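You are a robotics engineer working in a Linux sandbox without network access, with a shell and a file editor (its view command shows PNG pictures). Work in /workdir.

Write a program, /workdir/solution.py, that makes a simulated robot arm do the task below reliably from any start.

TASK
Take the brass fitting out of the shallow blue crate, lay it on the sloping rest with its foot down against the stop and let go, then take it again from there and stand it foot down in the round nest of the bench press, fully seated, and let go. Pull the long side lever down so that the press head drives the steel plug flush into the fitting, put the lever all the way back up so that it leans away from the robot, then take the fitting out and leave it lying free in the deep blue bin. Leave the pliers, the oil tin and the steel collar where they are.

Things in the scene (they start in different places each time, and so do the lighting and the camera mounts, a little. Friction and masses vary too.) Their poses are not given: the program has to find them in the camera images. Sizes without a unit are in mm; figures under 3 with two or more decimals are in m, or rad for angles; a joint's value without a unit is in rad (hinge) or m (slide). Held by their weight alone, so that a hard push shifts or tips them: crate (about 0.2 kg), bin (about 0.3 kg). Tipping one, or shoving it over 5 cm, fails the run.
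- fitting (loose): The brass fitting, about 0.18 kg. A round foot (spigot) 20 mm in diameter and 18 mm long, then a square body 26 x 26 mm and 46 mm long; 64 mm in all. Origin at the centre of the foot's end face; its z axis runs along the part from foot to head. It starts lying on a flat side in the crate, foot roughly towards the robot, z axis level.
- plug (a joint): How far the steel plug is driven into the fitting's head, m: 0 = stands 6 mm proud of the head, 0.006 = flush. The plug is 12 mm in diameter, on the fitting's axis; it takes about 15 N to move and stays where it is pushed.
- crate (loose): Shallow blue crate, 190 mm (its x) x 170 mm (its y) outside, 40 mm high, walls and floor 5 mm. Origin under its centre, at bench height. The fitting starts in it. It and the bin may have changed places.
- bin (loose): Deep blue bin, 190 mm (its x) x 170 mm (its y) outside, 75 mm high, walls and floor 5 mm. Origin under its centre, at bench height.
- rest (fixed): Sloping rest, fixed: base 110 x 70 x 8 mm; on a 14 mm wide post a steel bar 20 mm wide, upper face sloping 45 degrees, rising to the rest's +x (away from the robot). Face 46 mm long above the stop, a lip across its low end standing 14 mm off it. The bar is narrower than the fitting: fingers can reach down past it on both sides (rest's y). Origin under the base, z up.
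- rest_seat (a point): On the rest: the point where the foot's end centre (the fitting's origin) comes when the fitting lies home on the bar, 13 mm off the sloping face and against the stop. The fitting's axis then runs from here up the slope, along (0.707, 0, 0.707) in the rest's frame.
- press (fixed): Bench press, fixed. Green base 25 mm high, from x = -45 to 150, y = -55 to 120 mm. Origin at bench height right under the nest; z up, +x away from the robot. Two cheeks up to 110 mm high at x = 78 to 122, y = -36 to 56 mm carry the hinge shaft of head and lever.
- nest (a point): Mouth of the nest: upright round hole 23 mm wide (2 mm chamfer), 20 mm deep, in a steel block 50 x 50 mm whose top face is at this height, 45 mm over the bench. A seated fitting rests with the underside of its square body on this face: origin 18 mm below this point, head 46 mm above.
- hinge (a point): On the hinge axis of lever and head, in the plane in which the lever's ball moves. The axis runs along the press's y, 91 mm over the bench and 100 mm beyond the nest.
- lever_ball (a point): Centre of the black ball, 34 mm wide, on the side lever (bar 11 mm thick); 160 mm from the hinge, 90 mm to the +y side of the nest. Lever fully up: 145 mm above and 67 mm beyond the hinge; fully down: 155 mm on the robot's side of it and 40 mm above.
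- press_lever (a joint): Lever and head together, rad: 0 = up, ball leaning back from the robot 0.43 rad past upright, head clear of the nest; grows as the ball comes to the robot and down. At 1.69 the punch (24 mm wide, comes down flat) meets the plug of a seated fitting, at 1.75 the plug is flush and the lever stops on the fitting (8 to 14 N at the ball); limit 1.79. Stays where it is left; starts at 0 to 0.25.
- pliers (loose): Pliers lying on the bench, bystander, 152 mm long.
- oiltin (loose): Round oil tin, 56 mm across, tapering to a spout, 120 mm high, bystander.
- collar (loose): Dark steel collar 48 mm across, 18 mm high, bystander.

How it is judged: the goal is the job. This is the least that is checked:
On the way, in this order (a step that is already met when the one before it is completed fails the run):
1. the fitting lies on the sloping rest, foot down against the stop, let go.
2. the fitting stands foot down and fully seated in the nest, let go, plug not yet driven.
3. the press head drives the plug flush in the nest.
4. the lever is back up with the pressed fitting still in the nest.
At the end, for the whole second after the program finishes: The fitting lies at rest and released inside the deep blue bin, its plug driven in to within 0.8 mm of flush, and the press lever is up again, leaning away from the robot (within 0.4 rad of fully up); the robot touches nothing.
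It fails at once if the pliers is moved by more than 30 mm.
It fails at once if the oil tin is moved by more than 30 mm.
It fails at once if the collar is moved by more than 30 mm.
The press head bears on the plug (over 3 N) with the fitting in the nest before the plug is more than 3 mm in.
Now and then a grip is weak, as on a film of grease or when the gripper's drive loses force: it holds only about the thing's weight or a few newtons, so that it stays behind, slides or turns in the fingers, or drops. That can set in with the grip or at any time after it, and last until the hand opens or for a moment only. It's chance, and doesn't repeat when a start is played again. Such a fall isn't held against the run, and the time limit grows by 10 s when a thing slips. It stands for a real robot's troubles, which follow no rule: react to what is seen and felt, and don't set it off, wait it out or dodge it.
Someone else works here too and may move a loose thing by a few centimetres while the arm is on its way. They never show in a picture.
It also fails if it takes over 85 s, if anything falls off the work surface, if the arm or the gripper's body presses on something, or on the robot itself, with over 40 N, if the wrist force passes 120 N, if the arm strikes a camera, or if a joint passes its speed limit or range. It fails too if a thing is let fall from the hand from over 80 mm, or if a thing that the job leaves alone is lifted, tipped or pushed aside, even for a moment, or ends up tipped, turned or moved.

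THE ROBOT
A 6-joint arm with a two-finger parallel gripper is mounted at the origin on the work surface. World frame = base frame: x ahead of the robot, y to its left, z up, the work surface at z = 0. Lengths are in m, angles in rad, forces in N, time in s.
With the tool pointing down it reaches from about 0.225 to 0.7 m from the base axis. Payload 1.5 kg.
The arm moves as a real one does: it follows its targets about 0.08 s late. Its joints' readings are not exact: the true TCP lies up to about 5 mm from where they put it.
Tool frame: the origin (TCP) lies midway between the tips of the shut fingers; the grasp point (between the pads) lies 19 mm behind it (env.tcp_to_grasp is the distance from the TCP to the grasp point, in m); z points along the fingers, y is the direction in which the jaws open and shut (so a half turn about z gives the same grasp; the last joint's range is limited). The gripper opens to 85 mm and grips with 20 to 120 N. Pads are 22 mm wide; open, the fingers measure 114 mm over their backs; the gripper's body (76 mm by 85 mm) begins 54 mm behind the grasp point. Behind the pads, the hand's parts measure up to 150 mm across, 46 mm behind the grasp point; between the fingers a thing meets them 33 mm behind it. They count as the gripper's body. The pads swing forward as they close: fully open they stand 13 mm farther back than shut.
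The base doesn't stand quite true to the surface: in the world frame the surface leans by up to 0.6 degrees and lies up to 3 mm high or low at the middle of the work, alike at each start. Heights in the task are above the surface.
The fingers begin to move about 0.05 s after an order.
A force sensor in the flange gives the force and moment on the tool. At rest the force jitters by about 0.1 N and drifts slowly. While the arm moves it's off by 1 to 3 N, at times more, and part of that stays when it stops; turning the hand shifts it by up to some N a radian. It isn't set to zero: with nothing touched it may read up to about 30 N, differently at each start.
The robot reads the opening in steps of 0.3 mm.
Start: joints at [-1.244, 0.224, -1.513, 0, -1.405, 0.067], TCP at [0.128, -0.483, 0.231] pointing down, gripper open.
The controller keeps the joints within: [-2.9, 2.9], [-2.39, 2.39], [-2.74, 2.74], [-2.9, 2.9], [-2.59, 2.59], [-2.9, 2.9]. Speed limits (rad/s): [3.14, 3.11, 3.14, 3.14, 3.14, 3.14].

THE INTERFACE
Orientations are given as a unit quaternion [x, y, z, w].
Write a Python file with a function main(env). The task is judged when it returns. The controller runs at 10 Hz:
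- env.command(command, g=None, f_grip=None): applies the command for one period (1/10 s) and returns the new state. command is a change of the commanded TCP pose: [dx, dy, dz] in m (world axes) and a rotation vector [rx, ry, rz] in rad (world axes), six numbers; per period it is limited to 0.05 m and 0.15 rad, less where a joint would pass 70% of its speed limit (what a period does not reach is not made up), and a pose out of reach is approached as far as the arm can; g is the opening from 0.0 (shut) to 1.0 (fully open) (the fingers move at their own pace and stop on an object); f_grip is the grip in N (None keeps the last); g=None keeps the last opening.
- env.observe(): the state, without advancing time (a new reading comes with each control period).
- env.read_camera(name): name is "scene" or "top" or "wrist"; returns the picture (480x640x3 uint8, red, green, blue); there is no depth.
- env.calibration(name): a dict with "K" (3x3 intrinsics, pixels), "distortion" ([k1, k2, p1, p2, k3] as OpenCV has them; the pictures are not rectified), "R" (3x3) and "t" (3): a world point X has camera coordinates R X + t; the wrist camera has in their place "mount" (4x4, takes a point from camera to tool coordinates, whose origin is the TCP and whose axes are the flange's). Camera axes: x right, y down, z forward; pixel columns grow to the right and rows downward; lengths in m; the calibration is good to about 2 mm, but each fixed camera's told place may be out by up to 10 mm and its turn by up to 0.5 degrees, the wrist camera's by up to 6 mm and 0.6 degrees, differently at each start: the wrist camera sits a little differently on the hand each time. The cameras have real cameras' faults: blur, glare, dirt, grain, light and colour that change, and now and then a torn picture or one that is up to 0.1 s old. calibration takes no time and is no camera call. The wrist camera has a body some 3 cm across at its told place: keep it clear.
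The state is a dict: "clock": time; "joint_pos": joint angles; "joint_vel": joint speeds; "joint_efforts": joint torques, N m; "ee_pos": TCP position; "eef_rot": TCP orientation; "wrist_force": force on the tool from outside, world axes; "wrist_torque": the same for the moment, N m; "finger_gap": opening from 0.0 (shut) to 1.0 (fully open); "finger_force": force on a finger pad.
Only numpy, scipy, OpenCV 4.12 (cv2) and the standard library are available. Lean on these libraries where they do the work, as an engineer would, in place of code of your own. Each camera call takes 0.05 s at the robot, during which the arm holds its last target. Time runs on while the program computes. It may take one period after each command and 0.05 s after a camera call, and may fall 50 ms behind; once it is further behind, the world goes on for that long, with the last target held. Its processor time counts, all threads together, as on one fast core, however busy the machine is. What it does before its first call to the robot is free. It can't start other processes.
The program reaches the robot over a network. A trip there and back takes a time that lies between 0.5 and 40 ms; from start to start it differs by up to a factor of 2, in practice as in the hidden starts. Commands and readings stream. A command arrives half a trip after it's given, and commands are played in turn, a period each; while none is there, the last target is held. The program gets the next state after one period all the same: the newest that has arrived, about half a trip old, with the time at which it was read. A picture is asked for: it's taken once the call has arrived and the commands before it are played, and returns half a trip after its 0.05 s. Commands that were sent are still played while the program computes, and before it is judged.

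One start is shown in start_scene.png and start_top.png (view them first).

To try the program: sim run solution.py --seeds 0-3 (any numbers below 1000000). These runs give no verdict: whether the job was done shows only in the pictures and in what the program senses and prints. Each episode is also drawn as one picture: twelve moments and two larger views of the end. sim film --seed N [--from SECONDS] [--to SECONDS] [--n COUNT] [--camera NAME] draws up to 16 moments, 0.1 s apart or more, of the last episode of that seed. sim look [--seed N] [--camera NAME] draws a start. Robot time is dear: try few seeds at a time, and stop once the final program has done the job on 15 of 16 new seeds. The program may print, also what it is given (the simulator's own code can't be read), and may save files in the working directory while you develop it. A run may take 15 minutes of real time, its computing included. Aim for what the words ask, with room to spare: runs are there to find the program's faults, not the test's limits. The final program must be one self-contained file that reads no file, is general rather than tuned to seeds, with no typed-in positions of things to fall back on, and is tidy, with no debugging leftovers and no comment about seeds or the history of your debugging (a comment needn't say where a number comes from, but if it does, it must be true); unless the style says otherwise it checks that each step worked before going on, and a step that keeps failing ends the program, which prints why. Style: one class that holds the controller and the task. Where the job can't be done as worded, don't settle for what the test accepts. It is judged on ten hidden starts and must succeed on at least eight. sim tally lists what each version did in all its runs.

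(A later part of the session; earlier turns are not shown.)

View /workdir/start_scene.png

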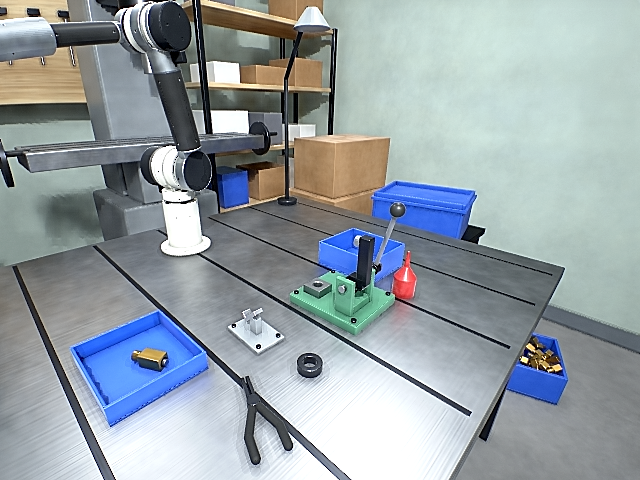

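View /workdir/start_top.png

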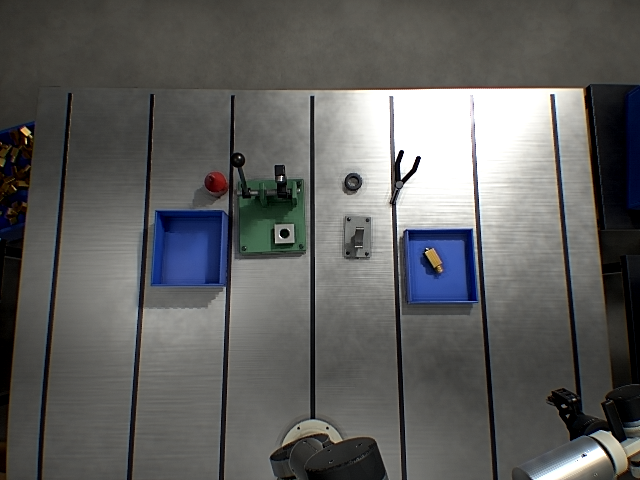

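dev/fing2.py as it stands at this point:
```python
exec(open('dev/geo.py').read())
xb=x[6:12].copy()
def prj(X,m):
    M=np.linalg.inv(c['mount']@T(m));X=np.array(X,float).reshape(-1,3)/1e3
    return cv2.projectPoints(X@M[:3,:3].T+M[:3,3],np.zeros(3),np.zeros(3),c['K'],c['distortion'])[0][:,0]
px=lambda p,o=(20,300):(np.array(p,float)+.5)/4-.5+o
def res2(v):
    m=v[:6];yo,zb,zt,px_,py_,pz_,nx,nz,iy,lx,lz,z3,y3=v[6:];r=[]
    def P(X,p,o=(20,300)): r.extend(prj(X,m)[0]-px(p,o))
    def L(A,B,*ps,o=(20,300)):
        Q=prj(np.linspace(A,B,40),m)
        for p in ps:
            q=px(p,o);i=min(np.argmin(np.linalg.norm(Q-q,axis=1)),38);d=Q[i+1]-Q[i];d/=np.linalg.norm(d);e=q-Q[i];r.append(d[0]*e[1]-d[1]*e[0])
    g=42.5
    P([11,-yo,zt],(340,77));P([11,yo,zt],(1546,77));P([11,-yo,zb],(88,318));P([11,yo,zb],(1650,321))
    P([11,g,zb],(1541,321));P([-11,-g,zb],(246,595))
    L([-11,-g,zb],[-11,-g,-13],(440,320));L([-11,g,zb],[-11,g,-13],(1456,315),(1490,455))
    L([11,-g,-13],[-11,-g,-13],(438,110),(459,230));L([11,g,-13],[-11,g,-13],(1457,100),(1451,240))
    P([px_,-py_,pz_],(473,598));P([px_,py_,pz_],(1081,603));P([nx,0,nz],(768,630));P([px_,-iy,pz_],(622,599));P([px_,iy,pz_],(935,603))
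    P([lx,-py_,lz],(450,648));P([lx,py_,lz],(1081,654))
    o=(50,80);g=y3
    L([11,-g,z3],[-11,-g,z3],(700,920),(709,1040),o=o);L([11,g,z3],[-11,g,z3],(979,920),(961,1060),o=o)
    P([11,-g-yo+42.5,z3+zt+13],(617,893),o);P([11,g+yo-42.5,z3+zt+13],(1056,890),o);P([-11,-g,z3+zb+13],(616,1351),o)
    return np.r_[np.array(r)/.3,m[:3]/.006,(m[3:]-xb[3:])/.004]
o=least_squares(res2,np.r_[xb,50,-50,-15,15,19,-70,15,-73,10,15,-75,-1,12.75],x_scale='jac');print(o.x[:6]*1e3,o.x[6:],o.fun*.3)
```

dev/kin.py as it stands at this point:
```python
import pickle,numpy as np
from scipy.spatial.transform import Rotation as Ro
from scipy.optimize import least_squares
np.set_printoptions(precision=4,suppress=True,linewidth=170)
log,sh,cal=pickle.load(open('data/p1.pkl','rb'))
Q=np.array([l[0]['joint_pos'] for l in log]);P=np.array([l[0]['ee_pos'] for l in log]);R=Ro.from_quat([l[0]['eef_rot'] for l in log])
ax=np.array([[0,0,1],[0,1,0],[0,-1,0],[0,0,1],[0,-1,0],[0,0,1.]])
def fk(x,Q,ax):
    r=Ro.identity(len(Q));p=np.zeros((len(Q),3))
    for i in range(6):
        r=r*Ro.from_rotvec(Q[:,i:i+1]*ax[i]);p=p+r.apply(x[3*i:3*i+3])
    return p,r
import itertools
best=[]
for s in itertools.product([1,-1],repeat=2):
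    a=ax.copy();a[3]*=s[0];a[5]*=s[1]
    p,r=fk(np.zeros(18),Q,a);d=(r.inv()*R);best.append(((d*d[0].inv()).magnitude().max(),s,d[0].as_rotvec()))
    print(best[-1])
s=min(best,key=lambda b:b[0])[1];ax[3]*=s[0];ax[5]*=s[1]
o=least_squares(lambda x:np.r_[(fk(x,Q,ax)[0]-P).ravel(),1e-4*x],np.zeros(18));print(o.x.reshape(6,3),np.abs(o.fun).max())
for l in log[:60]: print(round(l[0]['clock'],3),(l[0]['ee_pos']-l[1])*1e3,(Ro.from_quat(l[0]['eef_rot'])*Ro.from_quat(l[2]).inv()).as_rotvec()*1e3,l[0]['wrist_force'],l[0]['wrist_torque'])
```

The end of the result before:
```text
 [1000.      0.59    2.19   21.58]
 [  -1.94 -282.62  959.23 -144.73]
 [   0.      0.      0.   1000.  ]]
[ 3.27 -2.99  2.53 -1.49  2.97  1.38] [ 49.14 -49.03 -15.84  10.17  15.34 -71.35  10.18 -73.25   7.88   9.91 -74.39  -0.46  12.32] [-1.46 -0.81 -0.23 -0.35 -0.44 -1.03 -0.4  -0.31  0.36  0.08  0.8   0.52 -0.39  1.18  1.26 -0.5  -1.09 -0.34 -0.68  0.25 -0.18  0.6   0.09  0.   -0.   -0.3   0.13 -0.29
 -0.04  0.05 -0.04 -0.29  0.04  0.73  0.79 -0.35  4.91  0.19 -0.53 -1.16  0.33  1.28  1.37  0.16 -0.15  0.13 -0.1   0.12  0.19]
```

```bash
cd /workdir; python3 - <<'E'
s=open('dev/fing2.py').read()
s=s.replace("z3,y3=v[6:]","z3,y3,w,gb=v[6:]").replace("g=42.5\n","g=42.5+y3\n").replace("g=y3\n","g=12.79+y3\n").replace("[11,","[w,").replace("[-11,","[-w,").replace("-1,12.75]","-1,0,11,0]").replace("-yo+42.5","-yo+42.5+y3").replace("+yo-42.5","+yo-42.5-y3").replace("P([w,g,zb],(1541,321));","").replace("m[:3]/.006","gb,m[:3]/.006")
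open('dev/fing3.py','w').write(s)
E
python3 dev/fing3.py | tail -2
```

```text
[ 2.68 -1.64  4.62  3.34  4.98  2.68] [ 48.45 -48.57 -15.14  10.07  14.99 -70.93  10.1  -72.81   7.69   9.82 -73.91  -0.95  -0.72  10.36   0.  ] [-0.6  -0.54 -0.49 -0.59 -0.66  0.2   0.21  0.16  0.37 -0.87  0.42  0.75  0.56 -0.44 -1.09 -0.49 -0.77  0.25 -0.01  0.58 -0.08  0.   -0.   -0.29  0.21 -0.29 -0.13  0.04
  0.14 -0.28 -0.14  0.65  0.69 -0.58  4.7   0.32  0.16 -0.96  0.86  1.11  0.63  0.    0.13 -0.08  0.23  0.26  0.27  0.29]
```

```bash
cd /workdir; python3 - <<'E'
s=open('dev/fing2.py').read()
import re
a=s.index("    o=(50,80)");b=s.index("    return np.r_[np.array(r)")
s=s[:a]+"    r+= [z3,y3]\n"+s[b:]
s=s.replace("P([11,g,zb],(1541,321));","")
open('dev/fing3.py','w').write(s)
E
python3 dev/fing3.py | tail -2
for s in $(seq 7 42); do sim look --seed $s --camera top >/dev/null; done; ls pics | wc -l
python3 -c "
import cv2,numpy as np
I=[cv2.imread(f'pics/look_{i}.png')[120:340,130:510] for i in range(9,45)]
cv2.imwrite('m.png',np.vstack([np.hstack(I[i:i+5]) for i in range(0,35,5)]))"
```

View /workdir/m.png

```text
[ 3.23 -2.65  2.6  -1.58  1.56  1.71] [ 48.76 -49.7  -16.69  10.36  15.22 -71.98  10.37 -73.85   7.81  10.11 -74.98   0.     0.  ] [-0.8  -0.61 -0.08 -0.18  0.23 -0.75 -0.33  0.02  0.31  1.16 -0.45  0.17  0.19  0.38 -0.21  0.4   0.07  0.26 -0.21  0.61  0.12 -0.    0.   -0.31  0.11 -0.3  -0.02  0.05
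 -0.07 -0.3   0.07  0.    0.    0.16 -0.13  0.13 -0.11  0.01  0.22]
45
```

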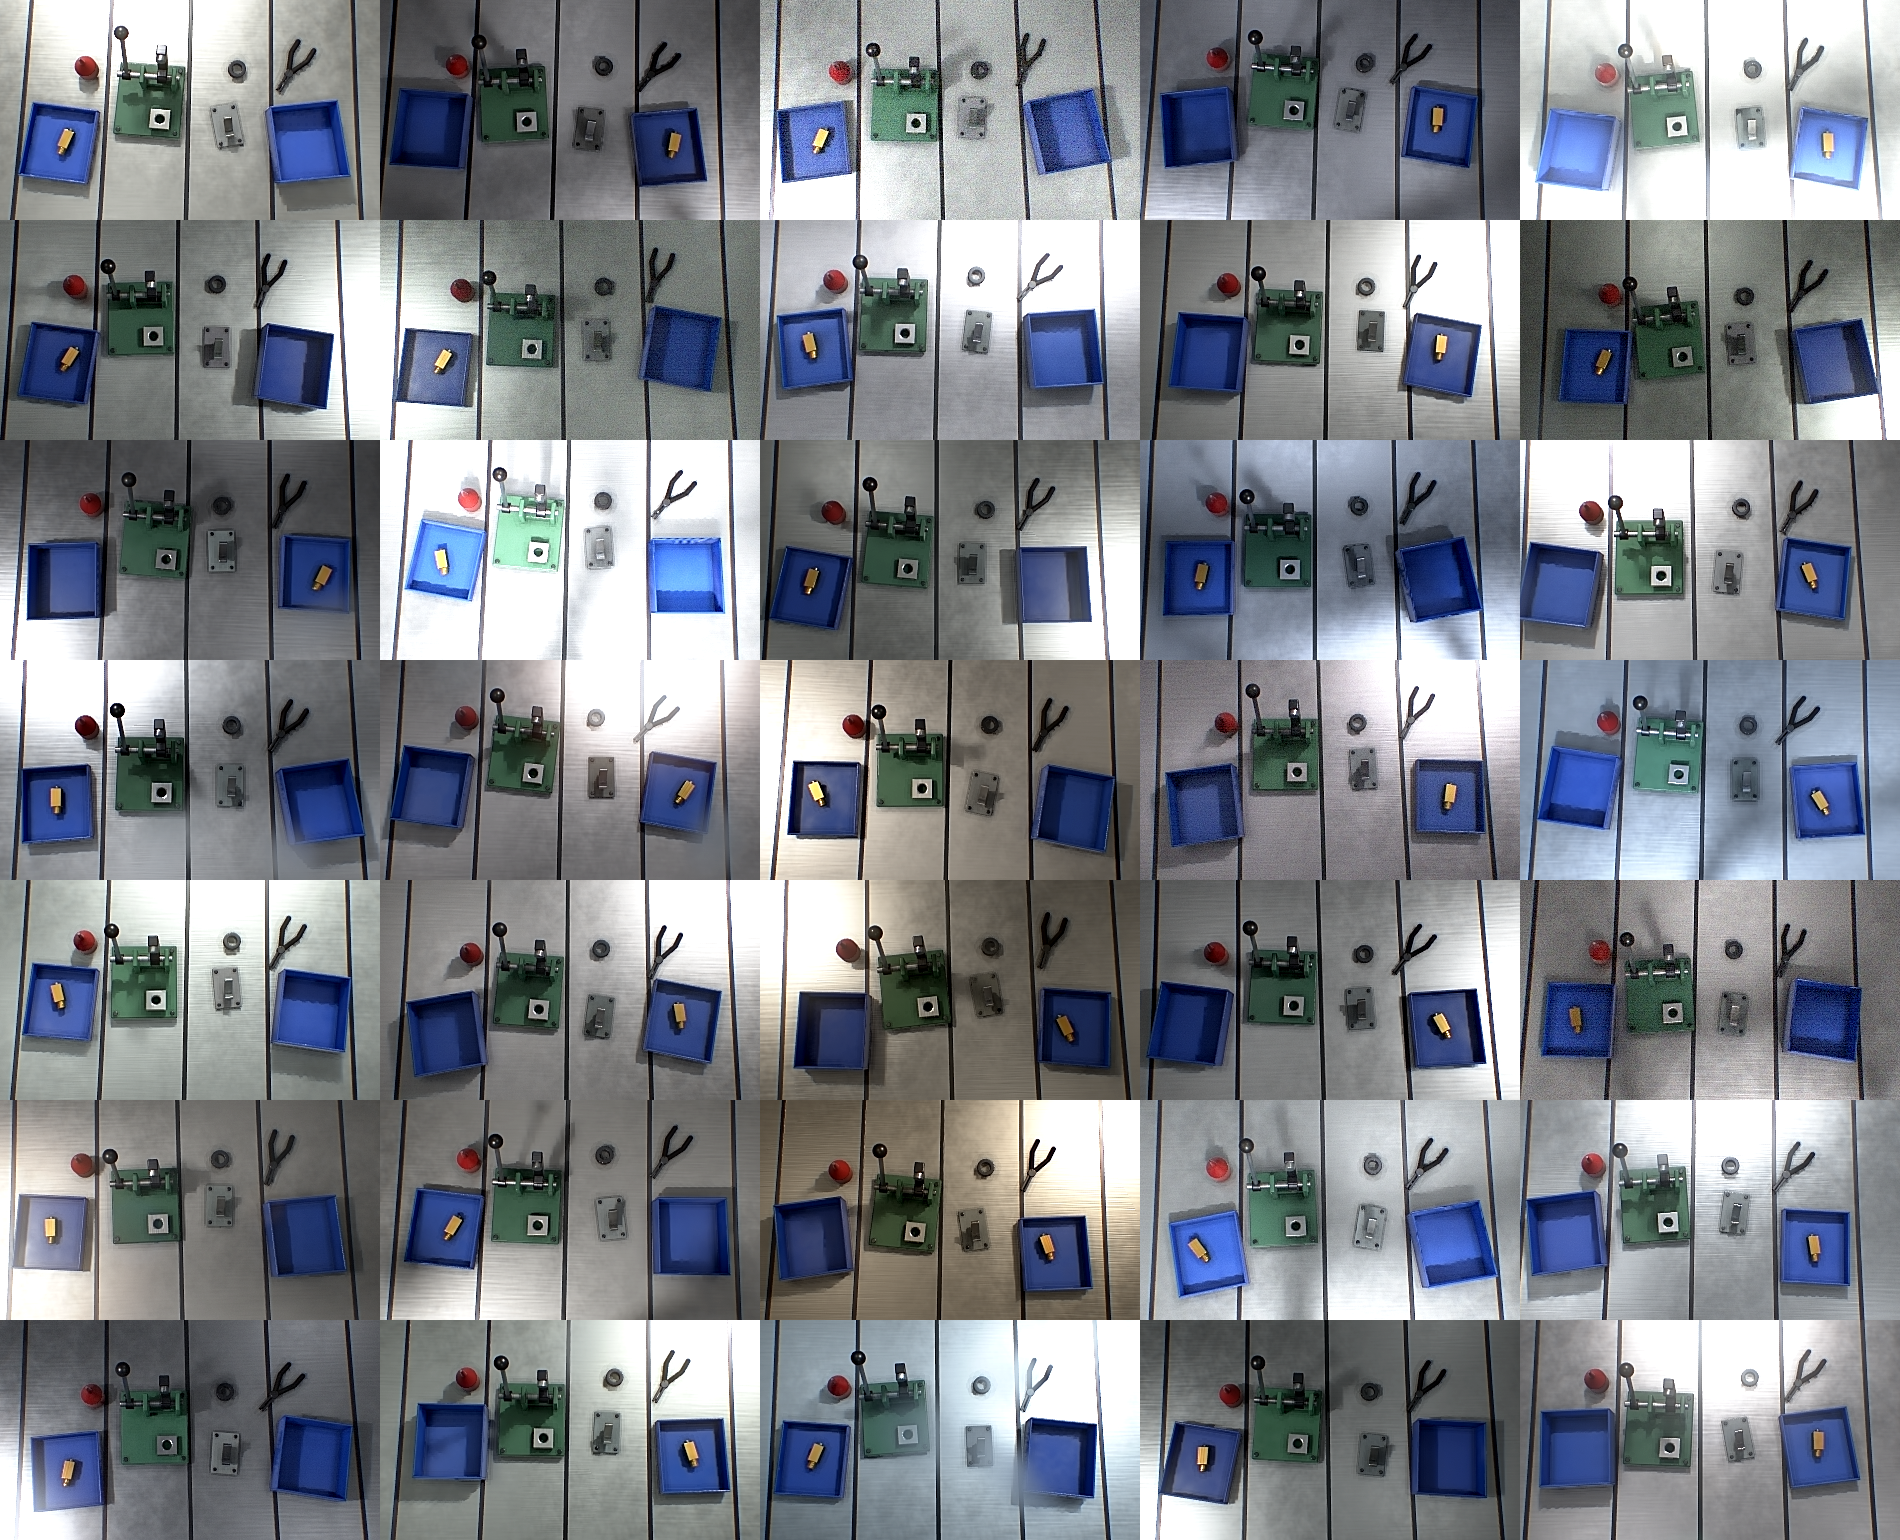

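```bash
cd /workdir; cat > dev/part1.py <<'E'
"""Crate -> sloping rest -> press nest -> pull the lever -> bin.

Things are found by fitting edge models to the camera pictures: roughly in the top camera,
then in the wrist camera just before each contact, where the errors of the joint readings
cancel. Contacts are made under force control. Poses are 4x4 matrices in m; shapes are in mm.
"""
from itertools import product
from types import SimpleNamespace

import cv2
import numpy as np
from scipy.ndimage import uniform_filter1d
from scipy.spatial.transform import Rotation

cv2.setNumThreads(1)
MM = 1e-3
DEG = np.pi / 180
EX, EY, EZ = np.eye(3)


# ---------------------------------------------------------------- geometry

def pose(position=(0, 0, 0), rotvec=(0, 0, 0)):
    T = np.eye(4)
    T[:3, :3] = cv2.Rodrigues(np.asarray(rotvec, float))[0]
    T[:3, 3] = position
    return T


def inv(T):
    out = np.eye(4)
    out[:3, :3] = T[:3, :3].T
    out[:3, 3] = -T[:3, :3].T @ T[:3, 3]
    return out


def apply(T, points):
    return np.asarray(points, float) @ T[:3, :3].T + T[:3, 3]


def turn(axis, angle):
    return pose(rotvec=axis * angle)


def shifted(T, offset):
    return pose(offset) @ T


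def rotvec_of(R):
    return Rotation.from_matrix(R[:3, :3]).as_rotvec()


def difference(A, B):
    """Translation and rotation vector, in world axes, that take pose A to pose B."""
    return np.r_[B[:3, 3] - A[:3, 3], rotvec_of(B[:3, :3] @ A[:3, :3].T)]


def moved(T, step):
    out = pose(rotvec=step[3:]) @ T
    out[:3, 3] = T[:3, 3] + step[:3]
    return out


def heading(vector):
    return np.arctan2(vector[1], vector[0])


def wrap(angle):
    return (angle + np.pi) % (2 * np.pi) - np.pi


def level(T):
    """The pose with only its turn about the vertical."""
    return pose(T[:3, 3], EZ * heading(T[:3, 0]))


def tool_pose(position, yaw, tilt):
    """Fingers down, camera on the side of `yaw`; a positive tilt points the fingers that way."""
    return pose(position, EZ * yaw) @ turn(EY, -tilt) @ turn(EX, np.pi)


def fitting_pose(position, yaw, elevation):
    return pose(position, EZ * yaw) @ turn(EY, np.pi / 2 - elevation)


# ---------------------------------------------------------------- shapes

def shape(*parts):
    """Join parts. A shape has edge samples (point, tangent, the two face normals that meet
    there), solid boxes (frame, half sizes) and cylinders (end, end, radius)."""
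    return SimpleNamespace(edges=np.concatenate([p.edges for p in parts]),
                           boxes=[b for p in parts for b in p.boxes],
                           cylinders=[c for p in parts for c in p.cylinders])


def part(edges=(), boxes=(), cylinders=()):
    return SimpleNamespace(edges=np.reshape(edges, (-1, 4, 3)), boxes=list(boxes),
                           cylinders=list(cylinders))


def placed(T, model):
    edges = model.edges @ T[:3, :3].T
    edges[:, 0] += T[:3, 3]
    return part(edges, [(T @ frame, half) for frame, half in model.boxes],
                [(apply(T, a), apply(T, b), r) for a, b, r in model.cylinders])


def line(a, b, spacing, normals=np.zeros((2, 3))):
    a, b = np.array(a) * MM, np.array(b) * MM
    length = np.linalg.norm(b - a)
    n = max(1, round(length / (spacing * MM)))
    return part([[a + (b - a) * (i + 0.5) / n, (b - a) / length, *normals] for i in range(n)])


def box(x, y, z, spacing=None, bottom=True):
    """A solid box, with edge samples if a spacing is given."""
    limits = np.array([x, y, z], float)
    parts = [part(boxes=[(pose(limits.mean(1) * MM), np.ptp(limits, axis=1) * MM / 2)])]
    for k, i, j in product(range(3), (0, 1), (0, 1)) if spacing else ():
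        u, v = (k + 1) % 3, (k + 2) % 3
        ends = np.zeros((2, 3))
        ends[:, k], ends[:, u], ends[:, v] = limits[k], limits[u, i], limits[v, j]
        if bottom or ends[:, 2].min() > z[0]:
            parts.append(line(*ends, spacing, np.eye(3)[[u, v]] * [[2 * i - 1], [2 * j - 1]]))
    return shape(*parts)


def rim(centre, radius, n, facing=1):
    """The edge of a cylinder's level end face."""
    outward = [np.array([np.cos(a), np.sin(a), 0]) for a in np.arange(n) * 2 * np.pi / n]
    return part([[(centre + radius * o) * MM, np.cross(EZ, o), EZ * facing, o] for o in outward])


def cylinder(a, b, radius):
    return part(cylinders=[(np.array(a) * MM, np.array(b) * MM, radius * MM)])


def fitting_shape(plug):
    """The fitting with its plug standing `plug` mm proud."""
    parts = [box((-13, 13), (-13, 13), (18, 64), 3.5), box((-7, 7), (-7, 7), (0.5, 18)),
             rim((0, 0, 0), 10, 16, -1), cylinder((0, 0, 1), (0, 0, 17), 10),
             rim((0, 0, 64 + plug), 6, 12)]
    return shape(*parts)


def container_shape(height):
    walls = [box((-95, -90), (-85, 85), (0, height)), box((90, 95), (-85, 85), (0, height)),
             box((-95, 95), (-85, -80), (0, height)), box((-95, 95), (80, 85), (0, height)),
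             box((-95, 95), (-85, 85), (0, 5))]
    return shape(part(box((-95, 95), (-85, 85), (0, height), 10).edges), *walls)


def hand_outline():
    """Outline of the open pads and of the palm in the tool frame, measured in wrist pictures."""
    parts = []
    for s in (-1, 1):
        parts += [line((11, 43.5 * s, -16.7), (11, 48 * s, -16.7), 1.2),
                  line((11, 48.8 * s, -18), (11, 48.8 * s, -25), 2),
                  line((7, 42.5 * s, -13), (-6, 42.5 * s, -13), 1.5),
                  line((-11, 42.5 * s, -19), (-11, 42.5 * s, -47 if s < 0 else -35), 2.5),
                  line((10.4, 8.5 * s, -72), (10.4, 14.5 * s, -72), 1.5),
                  line((10.4, 6.5 * s, -72.3), (10.4, 1.5 * s, -73.5), 1.5),
                  line((10.3, 15.2 * s, -72.5), (10.1, 15.2 * s, -74.5), 0.6)]
    return shape(*parts)


def pad_setback(gap):
    """How far the pads stand back from the TCP at an opening, both in mm."""
    return 13 * (gap / 85) ** 2.5


def hand_solids(gap):
    """The parts of the hand that hide things from the wrist camera, in the tool frame."""
    tip, y = -pad_setback(gap), gap / 2
    return shape(*[placed(turn(EZ, a), shape(box((-12, 12), (y + 1, y + 15), (tip - 40, tip + 1)),
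                                             box((-15, 15), (y + 1, y + 40), (tip - 70, tip - 30)),
                                             box((-21, 21), (y - 3, y + 10), (tip - 70, tip - 38))))
                   for a in (0, np.pi)], box((-21, 21), (-70, 70), (-90, -55)))


# The place of the seat on the rest, and the bolts, were measured in wrist pictures.
SEAT = fitting_pose(np.array([-30, 0, 47.2]) * MM, 0, 45 * DEG)
REST_BASE = shape(box((-55, 55), (-35, 35), (0, 8), 7, bottom=False),
                  *[rim((x, y, 12), 5, 10) for x in (-46, 46) for y in (-26, 26)])
REST = shape(REST_BASE, box((-9, 16), (-7, 7), (8, 42)),
             placed(SEAT, shape(box((13, 21), (-10, 10), (-6, 46), 4),
                                box((-1, 13), (-10, 10), (-6, 0), 4))))
PRESS = shape(box((-45, 150), (-55, 120), (0, 25), 10, bottom=False),
              box((-25, 25), (-25, 25), (25, 45), 3, bottom=False), rim((0, 0, 45), 13.5, 20),
              box((78, 122), (-36, -24), (25, 110), 10, bottom=False),
              box((78, 122), (44, 56), (25, 110), 10, bottom=False),
              box((88, 112), (-42, 112), (79, 103)))
NEST = fitting_pose(np.array([0, 0, 27]) * MM, 0, 90 * DEG)
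HINGE = np.array([100, 90, 91]) * MM
LEVER_LENGTH, LEVER_LEAN, LEVER_FLUSH, BALL_RADIUS = 160 * MM, 0.43, 1.75, 17 * MM
FITTING, FITTING_PRESSED = fitting_shape(6), fitting_shape(0)
FITTING_MIDDLE = np.array([0, 0, 37]) * MM
CRATE, BIN = container_shape(40), container_shape(75)
TIN = shape(box((-28, 28), (-28, 28), (0, 75)), box((-10, 10), (-10, 10), (75, 120)))
HAND = hand_outline()


def lever_frame(angle):
    """Frame on the hinge, in the press's frame, whose z runs along the lever to the ball."""
    return pose(HINGE, EY * (LEVER_LEAN - angle))


def lever_solids(angle):
    return shape(placed(lever_frame(angle), shape(box((-6, 6), (-6, 6), (0, 145)),
                                                  box((-17, 17), (-17, 17), (143, 177)))),
                 placed(pose(HINGE * [1, 0, 1], EY * (LEVER_FLUSH - np.pi / 2 - angle)),
                        box((0, 42), (-13, 13), (-12, 116))))


# ---------------------------------------------------------------- vision

def project(view, points, jacobian=False):
    """Pixels of world points; with `jacobian` also their derivatives by the points."""
    to_camera = inv(view.camera)
    local = apply(to_camera, np.reshape(points, (-1, 3)))
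    local[:, 2] = np.maximum(local[:, 2], 0.01)
    local[:, :2] = np.clip(local[:, :2], -local[:, 2:], local[:, 2:])
    pixels, J = cv2.projectPoints(local, np.zeros(3), np.zeros(3), view.K, view.distortion)
    if jacobian:
        return pixels[:, 0], J[:, 3:6].reshape(-1, 2, 3) @ to_camera[:3, :3]
    return pixels[:, 0]


def sight_lines(view, pixels):
    flat = cv2.undistortPoints(np.reshape(pixels, (-1, 1, 2)).astype(float), view.K, view.distortion)
    return np.c_[flat[:, 0], np.ones(len(flat))] @ view.camera[:3, :3].T


def at_height(view, pixels, z):
    rays, eye = sight_lines(view, pixels), view.camera[:3, 3]
    return eye + rays * (z - eye[2]) / rays[:, 2:]


def hidden(points, eye, boxes):
    """Which points have one of the boxes between them and the eye."""
    if not boxes:
        return np.zeros(len(points), bool)
    frames = np.array([frame for frame, _ in boxes])
    half = np.array([half for _, half in boxes])[:, None] - 0.3 * MM
    start = (points - frames[:, None, :3, 3]) @ frames[:, :3, :3]
    span = (eye - points) @ frames[:, :3, :3] + 1e-12
    near, far = (-half - start) / span, (half - start) / span
    enter, leave = np.minimum(near, far).max(2), np.maximum(near, far).min(2)
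    return ((leave > np.maximum(enter, 0)) & (enter < 1)).any(0)


def visible_edges(view, model, T):
    """Points and tangents, in the model's frame, of the edges that the view shows."""
    back = inv(T)
    eye = apply(back, view.camera[:3, 3])
    facing = np.einsum("nij,nj->ni", model.edges[:, 2:], eye - model.edges[:, 0])
    samples = [model.edges[facing.max(1) >= 0, :2]]
    for a, b, radius in model.cylinders:
        axis = (b - a) / np.linalg.norm(b - a)
        side = np.cross(axis, eye - a)
        side *= radius / (np.linalg.norm(side) + 1e-9)
        samples.append([[p + s, axis] for p in np.linspace(a, b, 6) for s in (side, -side)])
    samples = np.concatenate(samples)
    boxes = model.boxes + [(back @ frame, half) for frame, half in view.occluders]
    samples = samples[~hidden(samples[:, 0], eye, boxes)]
    return samples[:, 0], samples[:, 1]


def image_edges(view, T, points, tangents):
    """Pixels, unit normals in the picture, the derivative along those normals by a small move
    of the model in its own frame, and which of the samples lie in the picture."""
    if not len(points):
        return np.zeros((0, 2)), np.zeros((0, 2)), np.zeros((0, 6)), np.zeros(0, bool)
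    pixels, J = project(view, apply(T, points), jacobian=True)
    J = J @ T[:3, :3]
    along = np.einsum("nij,nj->ni", J, tangents)
    size = np.linalg.norm(along, axis=1)
    normals = along[:, ::-1] * [-1, 1] / (size[:, None] + 1e-9)
    slope = np.einsum("ni,nij->nj", normals, J)
    usable = ((pixels > 3) & (pixels < np.array(view.tone.shape[1::-1]) - 4)).all(1)
    usable &= size > 0.25 * np.linalg.norm(J[:, 0], axis=1)
    return pixels, normals, np.c_[slope, np.cross(points, slope)], usable


def edge_candidates(view, pixels, normals, reach):
    """Offsets and strengths (0 to 1) of the three strongest edges along each normal."""
    across = np.arange(-reach - 2, reach + 3)
    grid = (pixels[:, None, None] + normals[:, None, None] * across[:, None, None]
            + (normals[:, ::-1] * [1, -1])[:, None, None] * np.array([-2, 0, 2])[:, None])
    strips = cv2.remap(view.tone, grid.reshape(len(pixels), -1, 2).astype(np.float32), None,
                       cv2.INTER_LINEAR, borderMode=cv2.BORDER_REPLICATE)
    profile = strips.reshape(len(pixels), len(across), 3, -1).mean(2)
    slope = np.linalg.norm(profile[:, 2:] - profile[:, :-2], axis=2) / 2
    left, mid, right = slope[:, :-2], slope[:, 1:-1], slope[:, 2:]
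    offsets = across[2:-2] + np.clip((right - left) / (2 * (2 * mid - left - right) + 1e-9), -0.5, 0.5)
    strength = np.where((mid >= left) & (mid > right), mid ** 2 / (mid ** 2 + view.grain ** 2), 0)
    strength *= np.sqrt(mid / (mid.max(1, keepdims=True) + 1e-9))
    best = np.argsort(-strength, axis=1)[:, :3]
    return np.take_along_axis(offsets, best, 1), np.take_along_axis(strength, best, 1)


def fit(views, model, start, sigma, reaches=(6, 3), prior=None):
    """Refine a model's pose on the edges in the views. `sigma` (mm and degrees, in the model's
    axes) is how far it may be from `prior`. Returns the pose and the share of edges matched."""
    T, score = start, 0.0
    prior = start if prior is None else prior
    stiffness = np.diag(1 / (np.array(sigma) * np.repeat([MM, DEG], 3)) ** 2)
    for reach in reaches:
        found = []
        for view in views:
            pixels, normals, J, usable = image_edges(view, T, *visible_edges(view, model, T))
            if usable.any():
                found.append((J[usable], *edge_candidates(view, pixels[usable], normals[usable], reach)))
        if sum(len(f[0]) for f in found) < 12:
            return start, 0.0
        J, offsets, strengths = map(np.concatenate, zip(*found))
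        drift, step = difference(np.eye(4), inv(prior) @ T), np.zeros(6)
        for width in np.geomspace(0.7 * reach, max(0.9, 0.25 * reach), 6):
            weights = strengths * np.exp(-0.5 * ((offsets - (J @ step)[:, None]) / width) ** 2)
            weights *= weights.max(1, keepdims=True) / (weights.sum(1, keepdims=True) + 1e-9) / 4
            step = np.linalg.solve((J.T * weights.sum(1)) @ J + stiffness,
                                   J.T @ (weights * offsets).sum(1) - stiffness @ drift)
        T = T @ pose(step[:3], step[3:])
        score = (strengths * np.exp(-0.5 * ((offsets - (J @ step)[:, None]) / 1.2) ** 2)).max(1).mean()
    return T, score


def edge_maps(view, shrink):
    """For eight directions of the normal, how much each pixel looks like such an edge."""
    if shrink not in view.maps:
        tone = cv2.resize(view.tone, None, fx=1 / shrink, fy=1 / shrink, interpolation=cv2.INTER_AREA)
        gx, gy = (cv2.Sobel(tone, -1, *order, scale=1 / 8) for order in ((1, 0), (0, 1)))
        xx, yy, xy = (cv2.transform(p, np.ones((1, 3))) for p in (gx * gx, gy * gy, gx * gy))
        norm = xx + yy + view.grain ** 2
        cos2, sin2 = (xx - yy) / norm, 2 * xy / norm
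        maps = [np.maximum(cos2 * np.float32(np.cos(a)) + sin2 * np.float32(np.sin(a)), 0) ** 2
                for a in np.arange(8) * np.pi / 4]
        view.maps[shrink] = np.array([cv2.blur(m, (2, 2)) for m in maps])
    return view.maps[shrink]


def search(view, model, poses, reach, shrink=2, normal=EZ, allowed=None):
    """Slide the model, at each of the poses, up to `reach` pixels over the picture while it stays
    in the plane with the given normal. Returns (score, pose) for each, the best first."""
    maps = edge_maps(view, shrink)
    ru, rv = (np.broadcast_to(reach, 2) // shrink).astype(int)
    maps = np.pad(maps, ((0, 0), (rv, rv), (ru, ru)))
    windows = np.lib.stride_tricks.sliding_window_view(maps, (2 * rv + 1, 2 * ru + 1), (1, 2))
    results, eye = [], view.camera[:3, 3]
    for T in poses:
        points, tangents = visible_edges(view, model, T)
        pixels, normals, _, usable = image_edges(view, T, points, tangents)
        if usable.sum() < 12:
            continue
        u, v = np.rint((pixels[usable] + 0.5) / shrink).astype(int).T
        bins = np.rint(heading(normals[usable].T) * 8 / np.pi).astype(int) % 8
        scores = sum(windows[k] for k in zip(bins, v, u)) / (len(u) + 15)
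        centre = apply(T, points[usable].mean(0))
        origin = project(view, centre)[0]
        if allowed is not None:
            scores *= cv2.getRectSubPix(allowed, (2 * ru + 1, 2 * rv + 1), tuple(origin / shrink))
        _, top, _, at = cv2.minMaxLoc(scores)
        ray = sight_lines(view, origin + (np.array(at) - [ru, rv]) * shrink)[0]
        results.append((top, shifted(T, eye + ray * ((centre - eye) @ normal) / (ray @ normal) - centre)))
    return sorted(results, key=lambda r: -r[0]) or [(0.0, poses[0])]


def make_view(picture, calibration, camera, occluders=()):
    """A picture prepared for edge finding (`tone`) and colour tests (`colour`, white-balanced)."""
    picture = picture.astype(np.float32)
    tone = cv2.sqrt(cv2.GaussianBlur(picture, (0, 0), 0.8) + 12)
    steps = np.linalg.norm(tone[:300:6, 2::6] - tone[:300:6, :-2:6], axis=2) / 2
    sample = picture[::8, ::8].reshape(-1, 3) + 1
    grey = sample[(sample.min(1) > 0.6 * sample.max(1)) & (sample.max(1) < 245) & (sample.min(1) > 20)]
    white = np.median(grey / grey.mean(1, keepdims=True), axis=0) if len(grey) > 100 else np.ones(3)
    return SimpleNamespace(tone=tone, grain=float(0.06 + 2.5 * np.median(steps)), maps={},
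                           colour=cv2.transform(cv2.blur(picture, (3, 3)), np.diag(1 / white)),
                           K=calibration["K"], distortion=calibration["distortion"],
                           camera=camera, occluders=list(occluders))


def colour_mask(view, name):
    r, g, b = cv2.split(view.colour)
    if name == "brass":
        mask = (r - b > 0.3 * r + 8) & (g - b > 0.3 * (r - b) + 2) & (r > 0.97 * g)
    elif name == "red":
        mask = (r - np.maximum(g, b) > 0.2 * r + 8) & (g - b < 0.25 * (r - b))
    elif name == "green":
        mask = g - np.maximum(r, b) > 0.06 * g + 3
    else:
        mask = (b - r > 0.16 * b + 6) & (b > g)
    return cv2.morphologyEx(mask.astype(np.uint8), cv2.MORPH_OPEN, np.ones((3, 3), np.uint8))


def blobs(view, mask, z):
    """Patches of the mask within the arm's reach, taken to lie at height z, the largest first."""
    found = []
    for contour in cv2.findContours(mask, cv2.RETR_EXTERNAL, cv2.CHAIN_APPROX_SIMPLE)[0]:
        if cv2.contourArea(contour) < 15:
            continue
        outline = at_height(view, contour, z)[:, :2].astype(np.float32)
        centre, size, angle = cv2.minAreaRect(outline)
        if centre[0] > 0 and 0.18 < np.hypot(*centre) < 0.8:
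            found.append(SimpleNamespace(centre=np.r_[centre, z], size=size, angle=angle * DEG,
                                         area=cv2.contourArea(outline * 1e3), contour=contour))
    return sorted(found, key=lambda blob: -blob.area)


def turned(T, degrees, about=np.zeros(3)):
    """The pose turned about the vertical through one of its points, by each of the angles."""
    centre = apply(T, about)
    return [pose(centre, EZ * a * DEG) @ pose(-centre) @ T for a in degrees]


def locate(view, model, poses, reach, sigma, shrink=2, keep=2, **options):
    """Search, then fit the best few. Returns the best pose and its score."""
    starts = search(view, model, poses, reach, shrink, **options)[:keep]
    return max((fit([view], model, T, sigma, (2 * shrink + 1, 3)) for _, T in starts), key=lambda r: r[1])
E
cat > dev/util.py <<'E'
import pickle,time
def draw(img,view,model,T,col=(0,0,255),Z=1,o=(0,0)):
    p,n,_,u=image_edges(view,T,*visible_edges(view,model,T))
    for q,m in zip(p[u],n[u]):
        t=m[::-1]*[1,-1]*1.2
        a,b=[tuple((((q+s*t)-o+.5)*Z*16-8).astype(int)) for s in(-1,1)]
        cv2.line(img,a,b,col,1,cv2.LINE_AA,4)
def canvas(im,Z=1,gam=.7):
    return cv2.resize((255*(im[...,::-1]/255.)**gam).astype(np.uint8),None,fx=Z,fy=Z,interpolation=cv2.INTER_CUBIC)
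def tpose(s): return pose(s['ee_pos'],Rotation.from_quat(s['eef_rot']).as_rotvec())
def fixedcam(c):
    M=np.eye(4);M[:3,:3]=c['R'];M[:3,3]=c['t'];return inv(M)
def sheet(I,n,name='m.png'):
    I=list(I)
    while len(I)%n: I.append(I[0]*0)
    cv2.imwrite(name,np.vstack([np.hstack(I[i:i+n]) for i in range(0,len(I),n)]))
def show(T): return np.r_[T[:3,3]*1e3,rotvec_of(T)/DEG].round(1)
np.set_printoptions(precision=2,suppress=True,linewidth=170)
E
cat > dev/t1.py <<'E'
exec(open('dev/part1.py').read());exec(open('dev/util.py').read())
log,sh,cal=pickle.load(open('data/p1.pkl','rb'));c=cal['wrist']
W={s[0]:s for s in sh if s[1]=='wrist'}
ms=[]
for n,s in W.items():
    if s[3]['finger_gap']<.99: continue
    t=time.time();v=make_view(s[2],c,c['mount']);t1=time.time()
    T,sc=locate(v,HAND,[pose(v.camera[:3,2]*d*MM) for d in(-6,-3,0,3,6)],30,(5,5,5,.4,.4,.4),normal=v.camera[:3,2])
    print(n,show(inv(T)@c['mount'])[:3],show(T),round(sc,2),round(v.grain,2),t1-t,time.time()-t1)
vs=[make_view(s[2],c,c['mount']) for s in W.values() if s[3]['finger_gap']>.99]
T,sc=fit(vs,HAND,T,(5,5,5,.4,.4,.4),(3,3),np.eye(4));mount=inv(T)@c['mount'];print(show(T),sc)
out=[]
for n,s in W.items():
    E=tpose(s[3]);v=make_view(s[2],c,E@mount,placed(E,hand_solids(s[3]['finger_gap']*85)).boxes)
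    I=canvas(s[2],2);t=time.time()
    r,a=locate(v,REST,turned(pose((.532,-.095,0)),range(-15,16,5)),40,(8,8,4,.4,.4,4))
    p,b=locate(v,PRESS,turned(pose((.505,.07,0)),range(-9,10,3)),40,(8,8,4,.4,.4,4))
    f,d=locate(v,FITTING,turned(fitting_pose((.42,.32,.018),0,0),range(0,360,10),FITTING_MIDDLE),40,(4,8,8,4,1,1))
    print(n,show(r),round(a,2),show(p),round(b,2),show(f)[:3],round(d,2),round(time.time()-t,2))
    draw(I,v,REST,r,Z=2);draw(I,v,PRESS,p,Z=2);draw(I,v,FITTING,f,Z=2)
    v.occluders=[];draw(I,v,HAND,E,(0,255,0),Z=2)
    v.occluders=[];draw(I,v,shape(*[part(box(*(np.c_[-h,h]*1e3),8).edges) if 0 else placed(F,box(*(np.c_[-h,h]*1e3),8)) for F,h in lever_solids(0.15).boxes]),p,(255,255,0),Z=2)
    if n in('rest25','nest25','lev1','fit1'):out.append(I)
sheet(out,2)
E
python3 dev/t1.py
```

View /workdir/m.png

```text
w0 [  74.    21.1 -139.6] [-1.5 -3.5 -3.1  0.   0.2 -0. ] 0.83 0.17 0.010285377502441406 0.01948261260986328
resthi [  74.    21.  -139.7] [-1.6 -3.5 -3.1  0.1  0.1 -0.1] 0.85 0.17 0.006426811218261719 0.009657859802246094
rest0 [  74.    21.  -139.7] [-1.6 -3.5 -3.1  0.1  0.1 -0.1] 0.91 0.18 0.0047931671142578125 0.010703325271606445
rest25 [  73.9   21.  -139.6] [-1.5 -3.5 -3.2  0.1  0.2 -0. ] 0.92 0.17 0.0041925907135009766 0.010382652282714844
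rest45 [  73.9   21.  -139.6] [-1.5 -3.5 -3.2  0.1  0.1 -0.1] 0.94 0.16 0.004705667495727539 0.009887933731079102
restL [  73.9   21.  -139.7] [-1.6 -3.6 -3.1  0.1  0.1 -0.1] 0.93 0.18 0.004523277282714844 0.010155200958251953
restR [  73.9   20.8 -139.6] [-1.6 -3.5 -3.3  0.1  0.1  0. ] 0.82 0.19 0.005887031555175781 0.009678125381469727
restY [  74.    21.  -139.7] [-1.7 -3.5 -3.1  0.1  0.1 -0. ] 0.8 0.23 0.004603385925292969 0.01006007194519043
nest25 [  73.8   21.  -139.7] [-1.6 -3.5 -3.1  0.1  0.1 -0.1] 0.92 0.19 0.004480838775634766 0.010512113571166992
nest45 [  73.9   21.  -139.6] [-1.5 -3.5 -3.2  0.1  0.1 -0.1] 0.92 0.18 0.004647970199584961 0.010236978530883789
lev0 [  73.8   21.  -139.6] [-1.5 -3.5 -3.3  0.1  0.1 -0.1] 0.95 0.18 0.00652313232421875 0.010980367660522461
lev1 [  73.9   20.9 -139.8] [-1.7 -3.6 -3.1  0.1  0.1 -0. ] 0.88 0.15 0.004713296890258789 0.011192083358764648
fit0 [  73.9   21.  -139.8] [-1.7 -3.5 -3.1  0.1  0.1 -0.1] 0.93 0.16 0.004822492599487305 0.010586738586425781
fit1 [  74.    21.  -139.6] [-1.5 -3.6 -3.1  0.1  0.2 -0.1] 0.91 0.2 0.004548311233520508 0.009920597076416016
[-1.5 -3.6 -3.1  0.1  0.2 -0.1] 0.8917093080488371
w0 [532. -95.   0.   0.   0. -15.] 0.0 [505.  70.   0.   0.   0.  -9.] 0.0 [420. 320.  18.] 0.0 0.03
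resthi [ 538.2 -106.6   -8.6    0.2   -0.    -8.6] 0.64 [508.2  62.4  -1.9  -0.   -0.    2.3] 0.83 [420. 320.  18.] 0.0 0.04
rest0 [ 540.  -107.7    2.1   -0.3   -0.1   -8.9] 0.59 [511.1  61.8   0.9  -0.   -0.1   2.5] 0.87 [420. 320.  18.] 0.0 0.05
rest25 [ 538.6 -106.7   -5.9   -0.1   -0.1   -8.8] 0.57 [503.3  61.4   0.8  -0.    0.    2.6] 0.78 [420. 320.  18.] 0.0 0.04
rest45 [ 539.  -106.    -4.7   -0.2    0.2   -7.5] 0.64 [503.8  62.8   0.1   0.    0.    2.6] 0.76 [420. 320.  18.] 0.0 0.05
restL [ 539.  -107.9   -1.3   -0.3   -0.3  -10.8] 0.51 [507.8  65.9  -1.2   0.   -0.1   1.1] 0.67 [420.8 319.3  17.2] 0.61 0.07
restR [ 539.8 -106.9   -0.9    0.2   -0.2   -8.5] 0.52 [505.  70.   0.   0.   0.  -9.] 0.0 [420. 320.  18.] 0.0 0.04
restY [ 539.  -108.4   -9.4   -0.1    0.2   -8.4] 0.61 [510.4  61.7  -1.    0.   -0.    2.8] 0.92 [420. 320.  18.] 0.0 0.04
g03 [ 538.2 -106.6  -11.1    0.1    0.2   -8.6] 0.67 [508.   63.   -1.    0.2  -0.    2.8] 0.76 [420. 320.  18.] 0.0 0.05
g0 [ 536.7 -108.5   -8.1   -0.     0.3   -8.6] 0.65 [507.5  63.   -4.   -0.1   0.1   2.6] 0.81 [504.6 314.7  17.1] 0.63 0.05
nest25 [ 537.5 -108.1   -8.1   -0.     0.2   -8.3] 0.65 [508.4  63.8  -4.6   0.    0.2   2.4] 0.74 [420. 320.  18.] 0.0 0.05
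nest45 [ 538.8 -108.9   -7.8   -0.1    0.1   -8.5] 0.68 [509.7  63.2  -4.3   0.2   0.2   2.5] 0.73 [420. 320.  18.] 0.0 0.04
lev0 [ 535.5 -106.    -4.6   -0.     0.1   -8.6] 0.59 [506.1  63.2  -4.2   0.1   0.3   3.1] 0.76 [422.  313.2  15.5] 0.73 0.06
lev1 [ 535.3 -105.9   -4.4    0.     0.2   -8.3] 0.66 [506.   63.3   0.1   0.    0.1   3.1] 0.63 [420. 320.  18.] 0.0 0.03
fit0 [532. -95.   0.   0.   0. -15.] 0.0 [507.2  71.3   0.   -0.    0.    3.1] 0.92 [420.9 312.1  12.4] 0.81 0.05
fit1 [532. -95.   0.   0.   0. -15.] 0.0 [508.9  63.7  -0.2  -0.    0.    3.2] 0.9 [419.  312.2  14.2] 0.78 0.05
```

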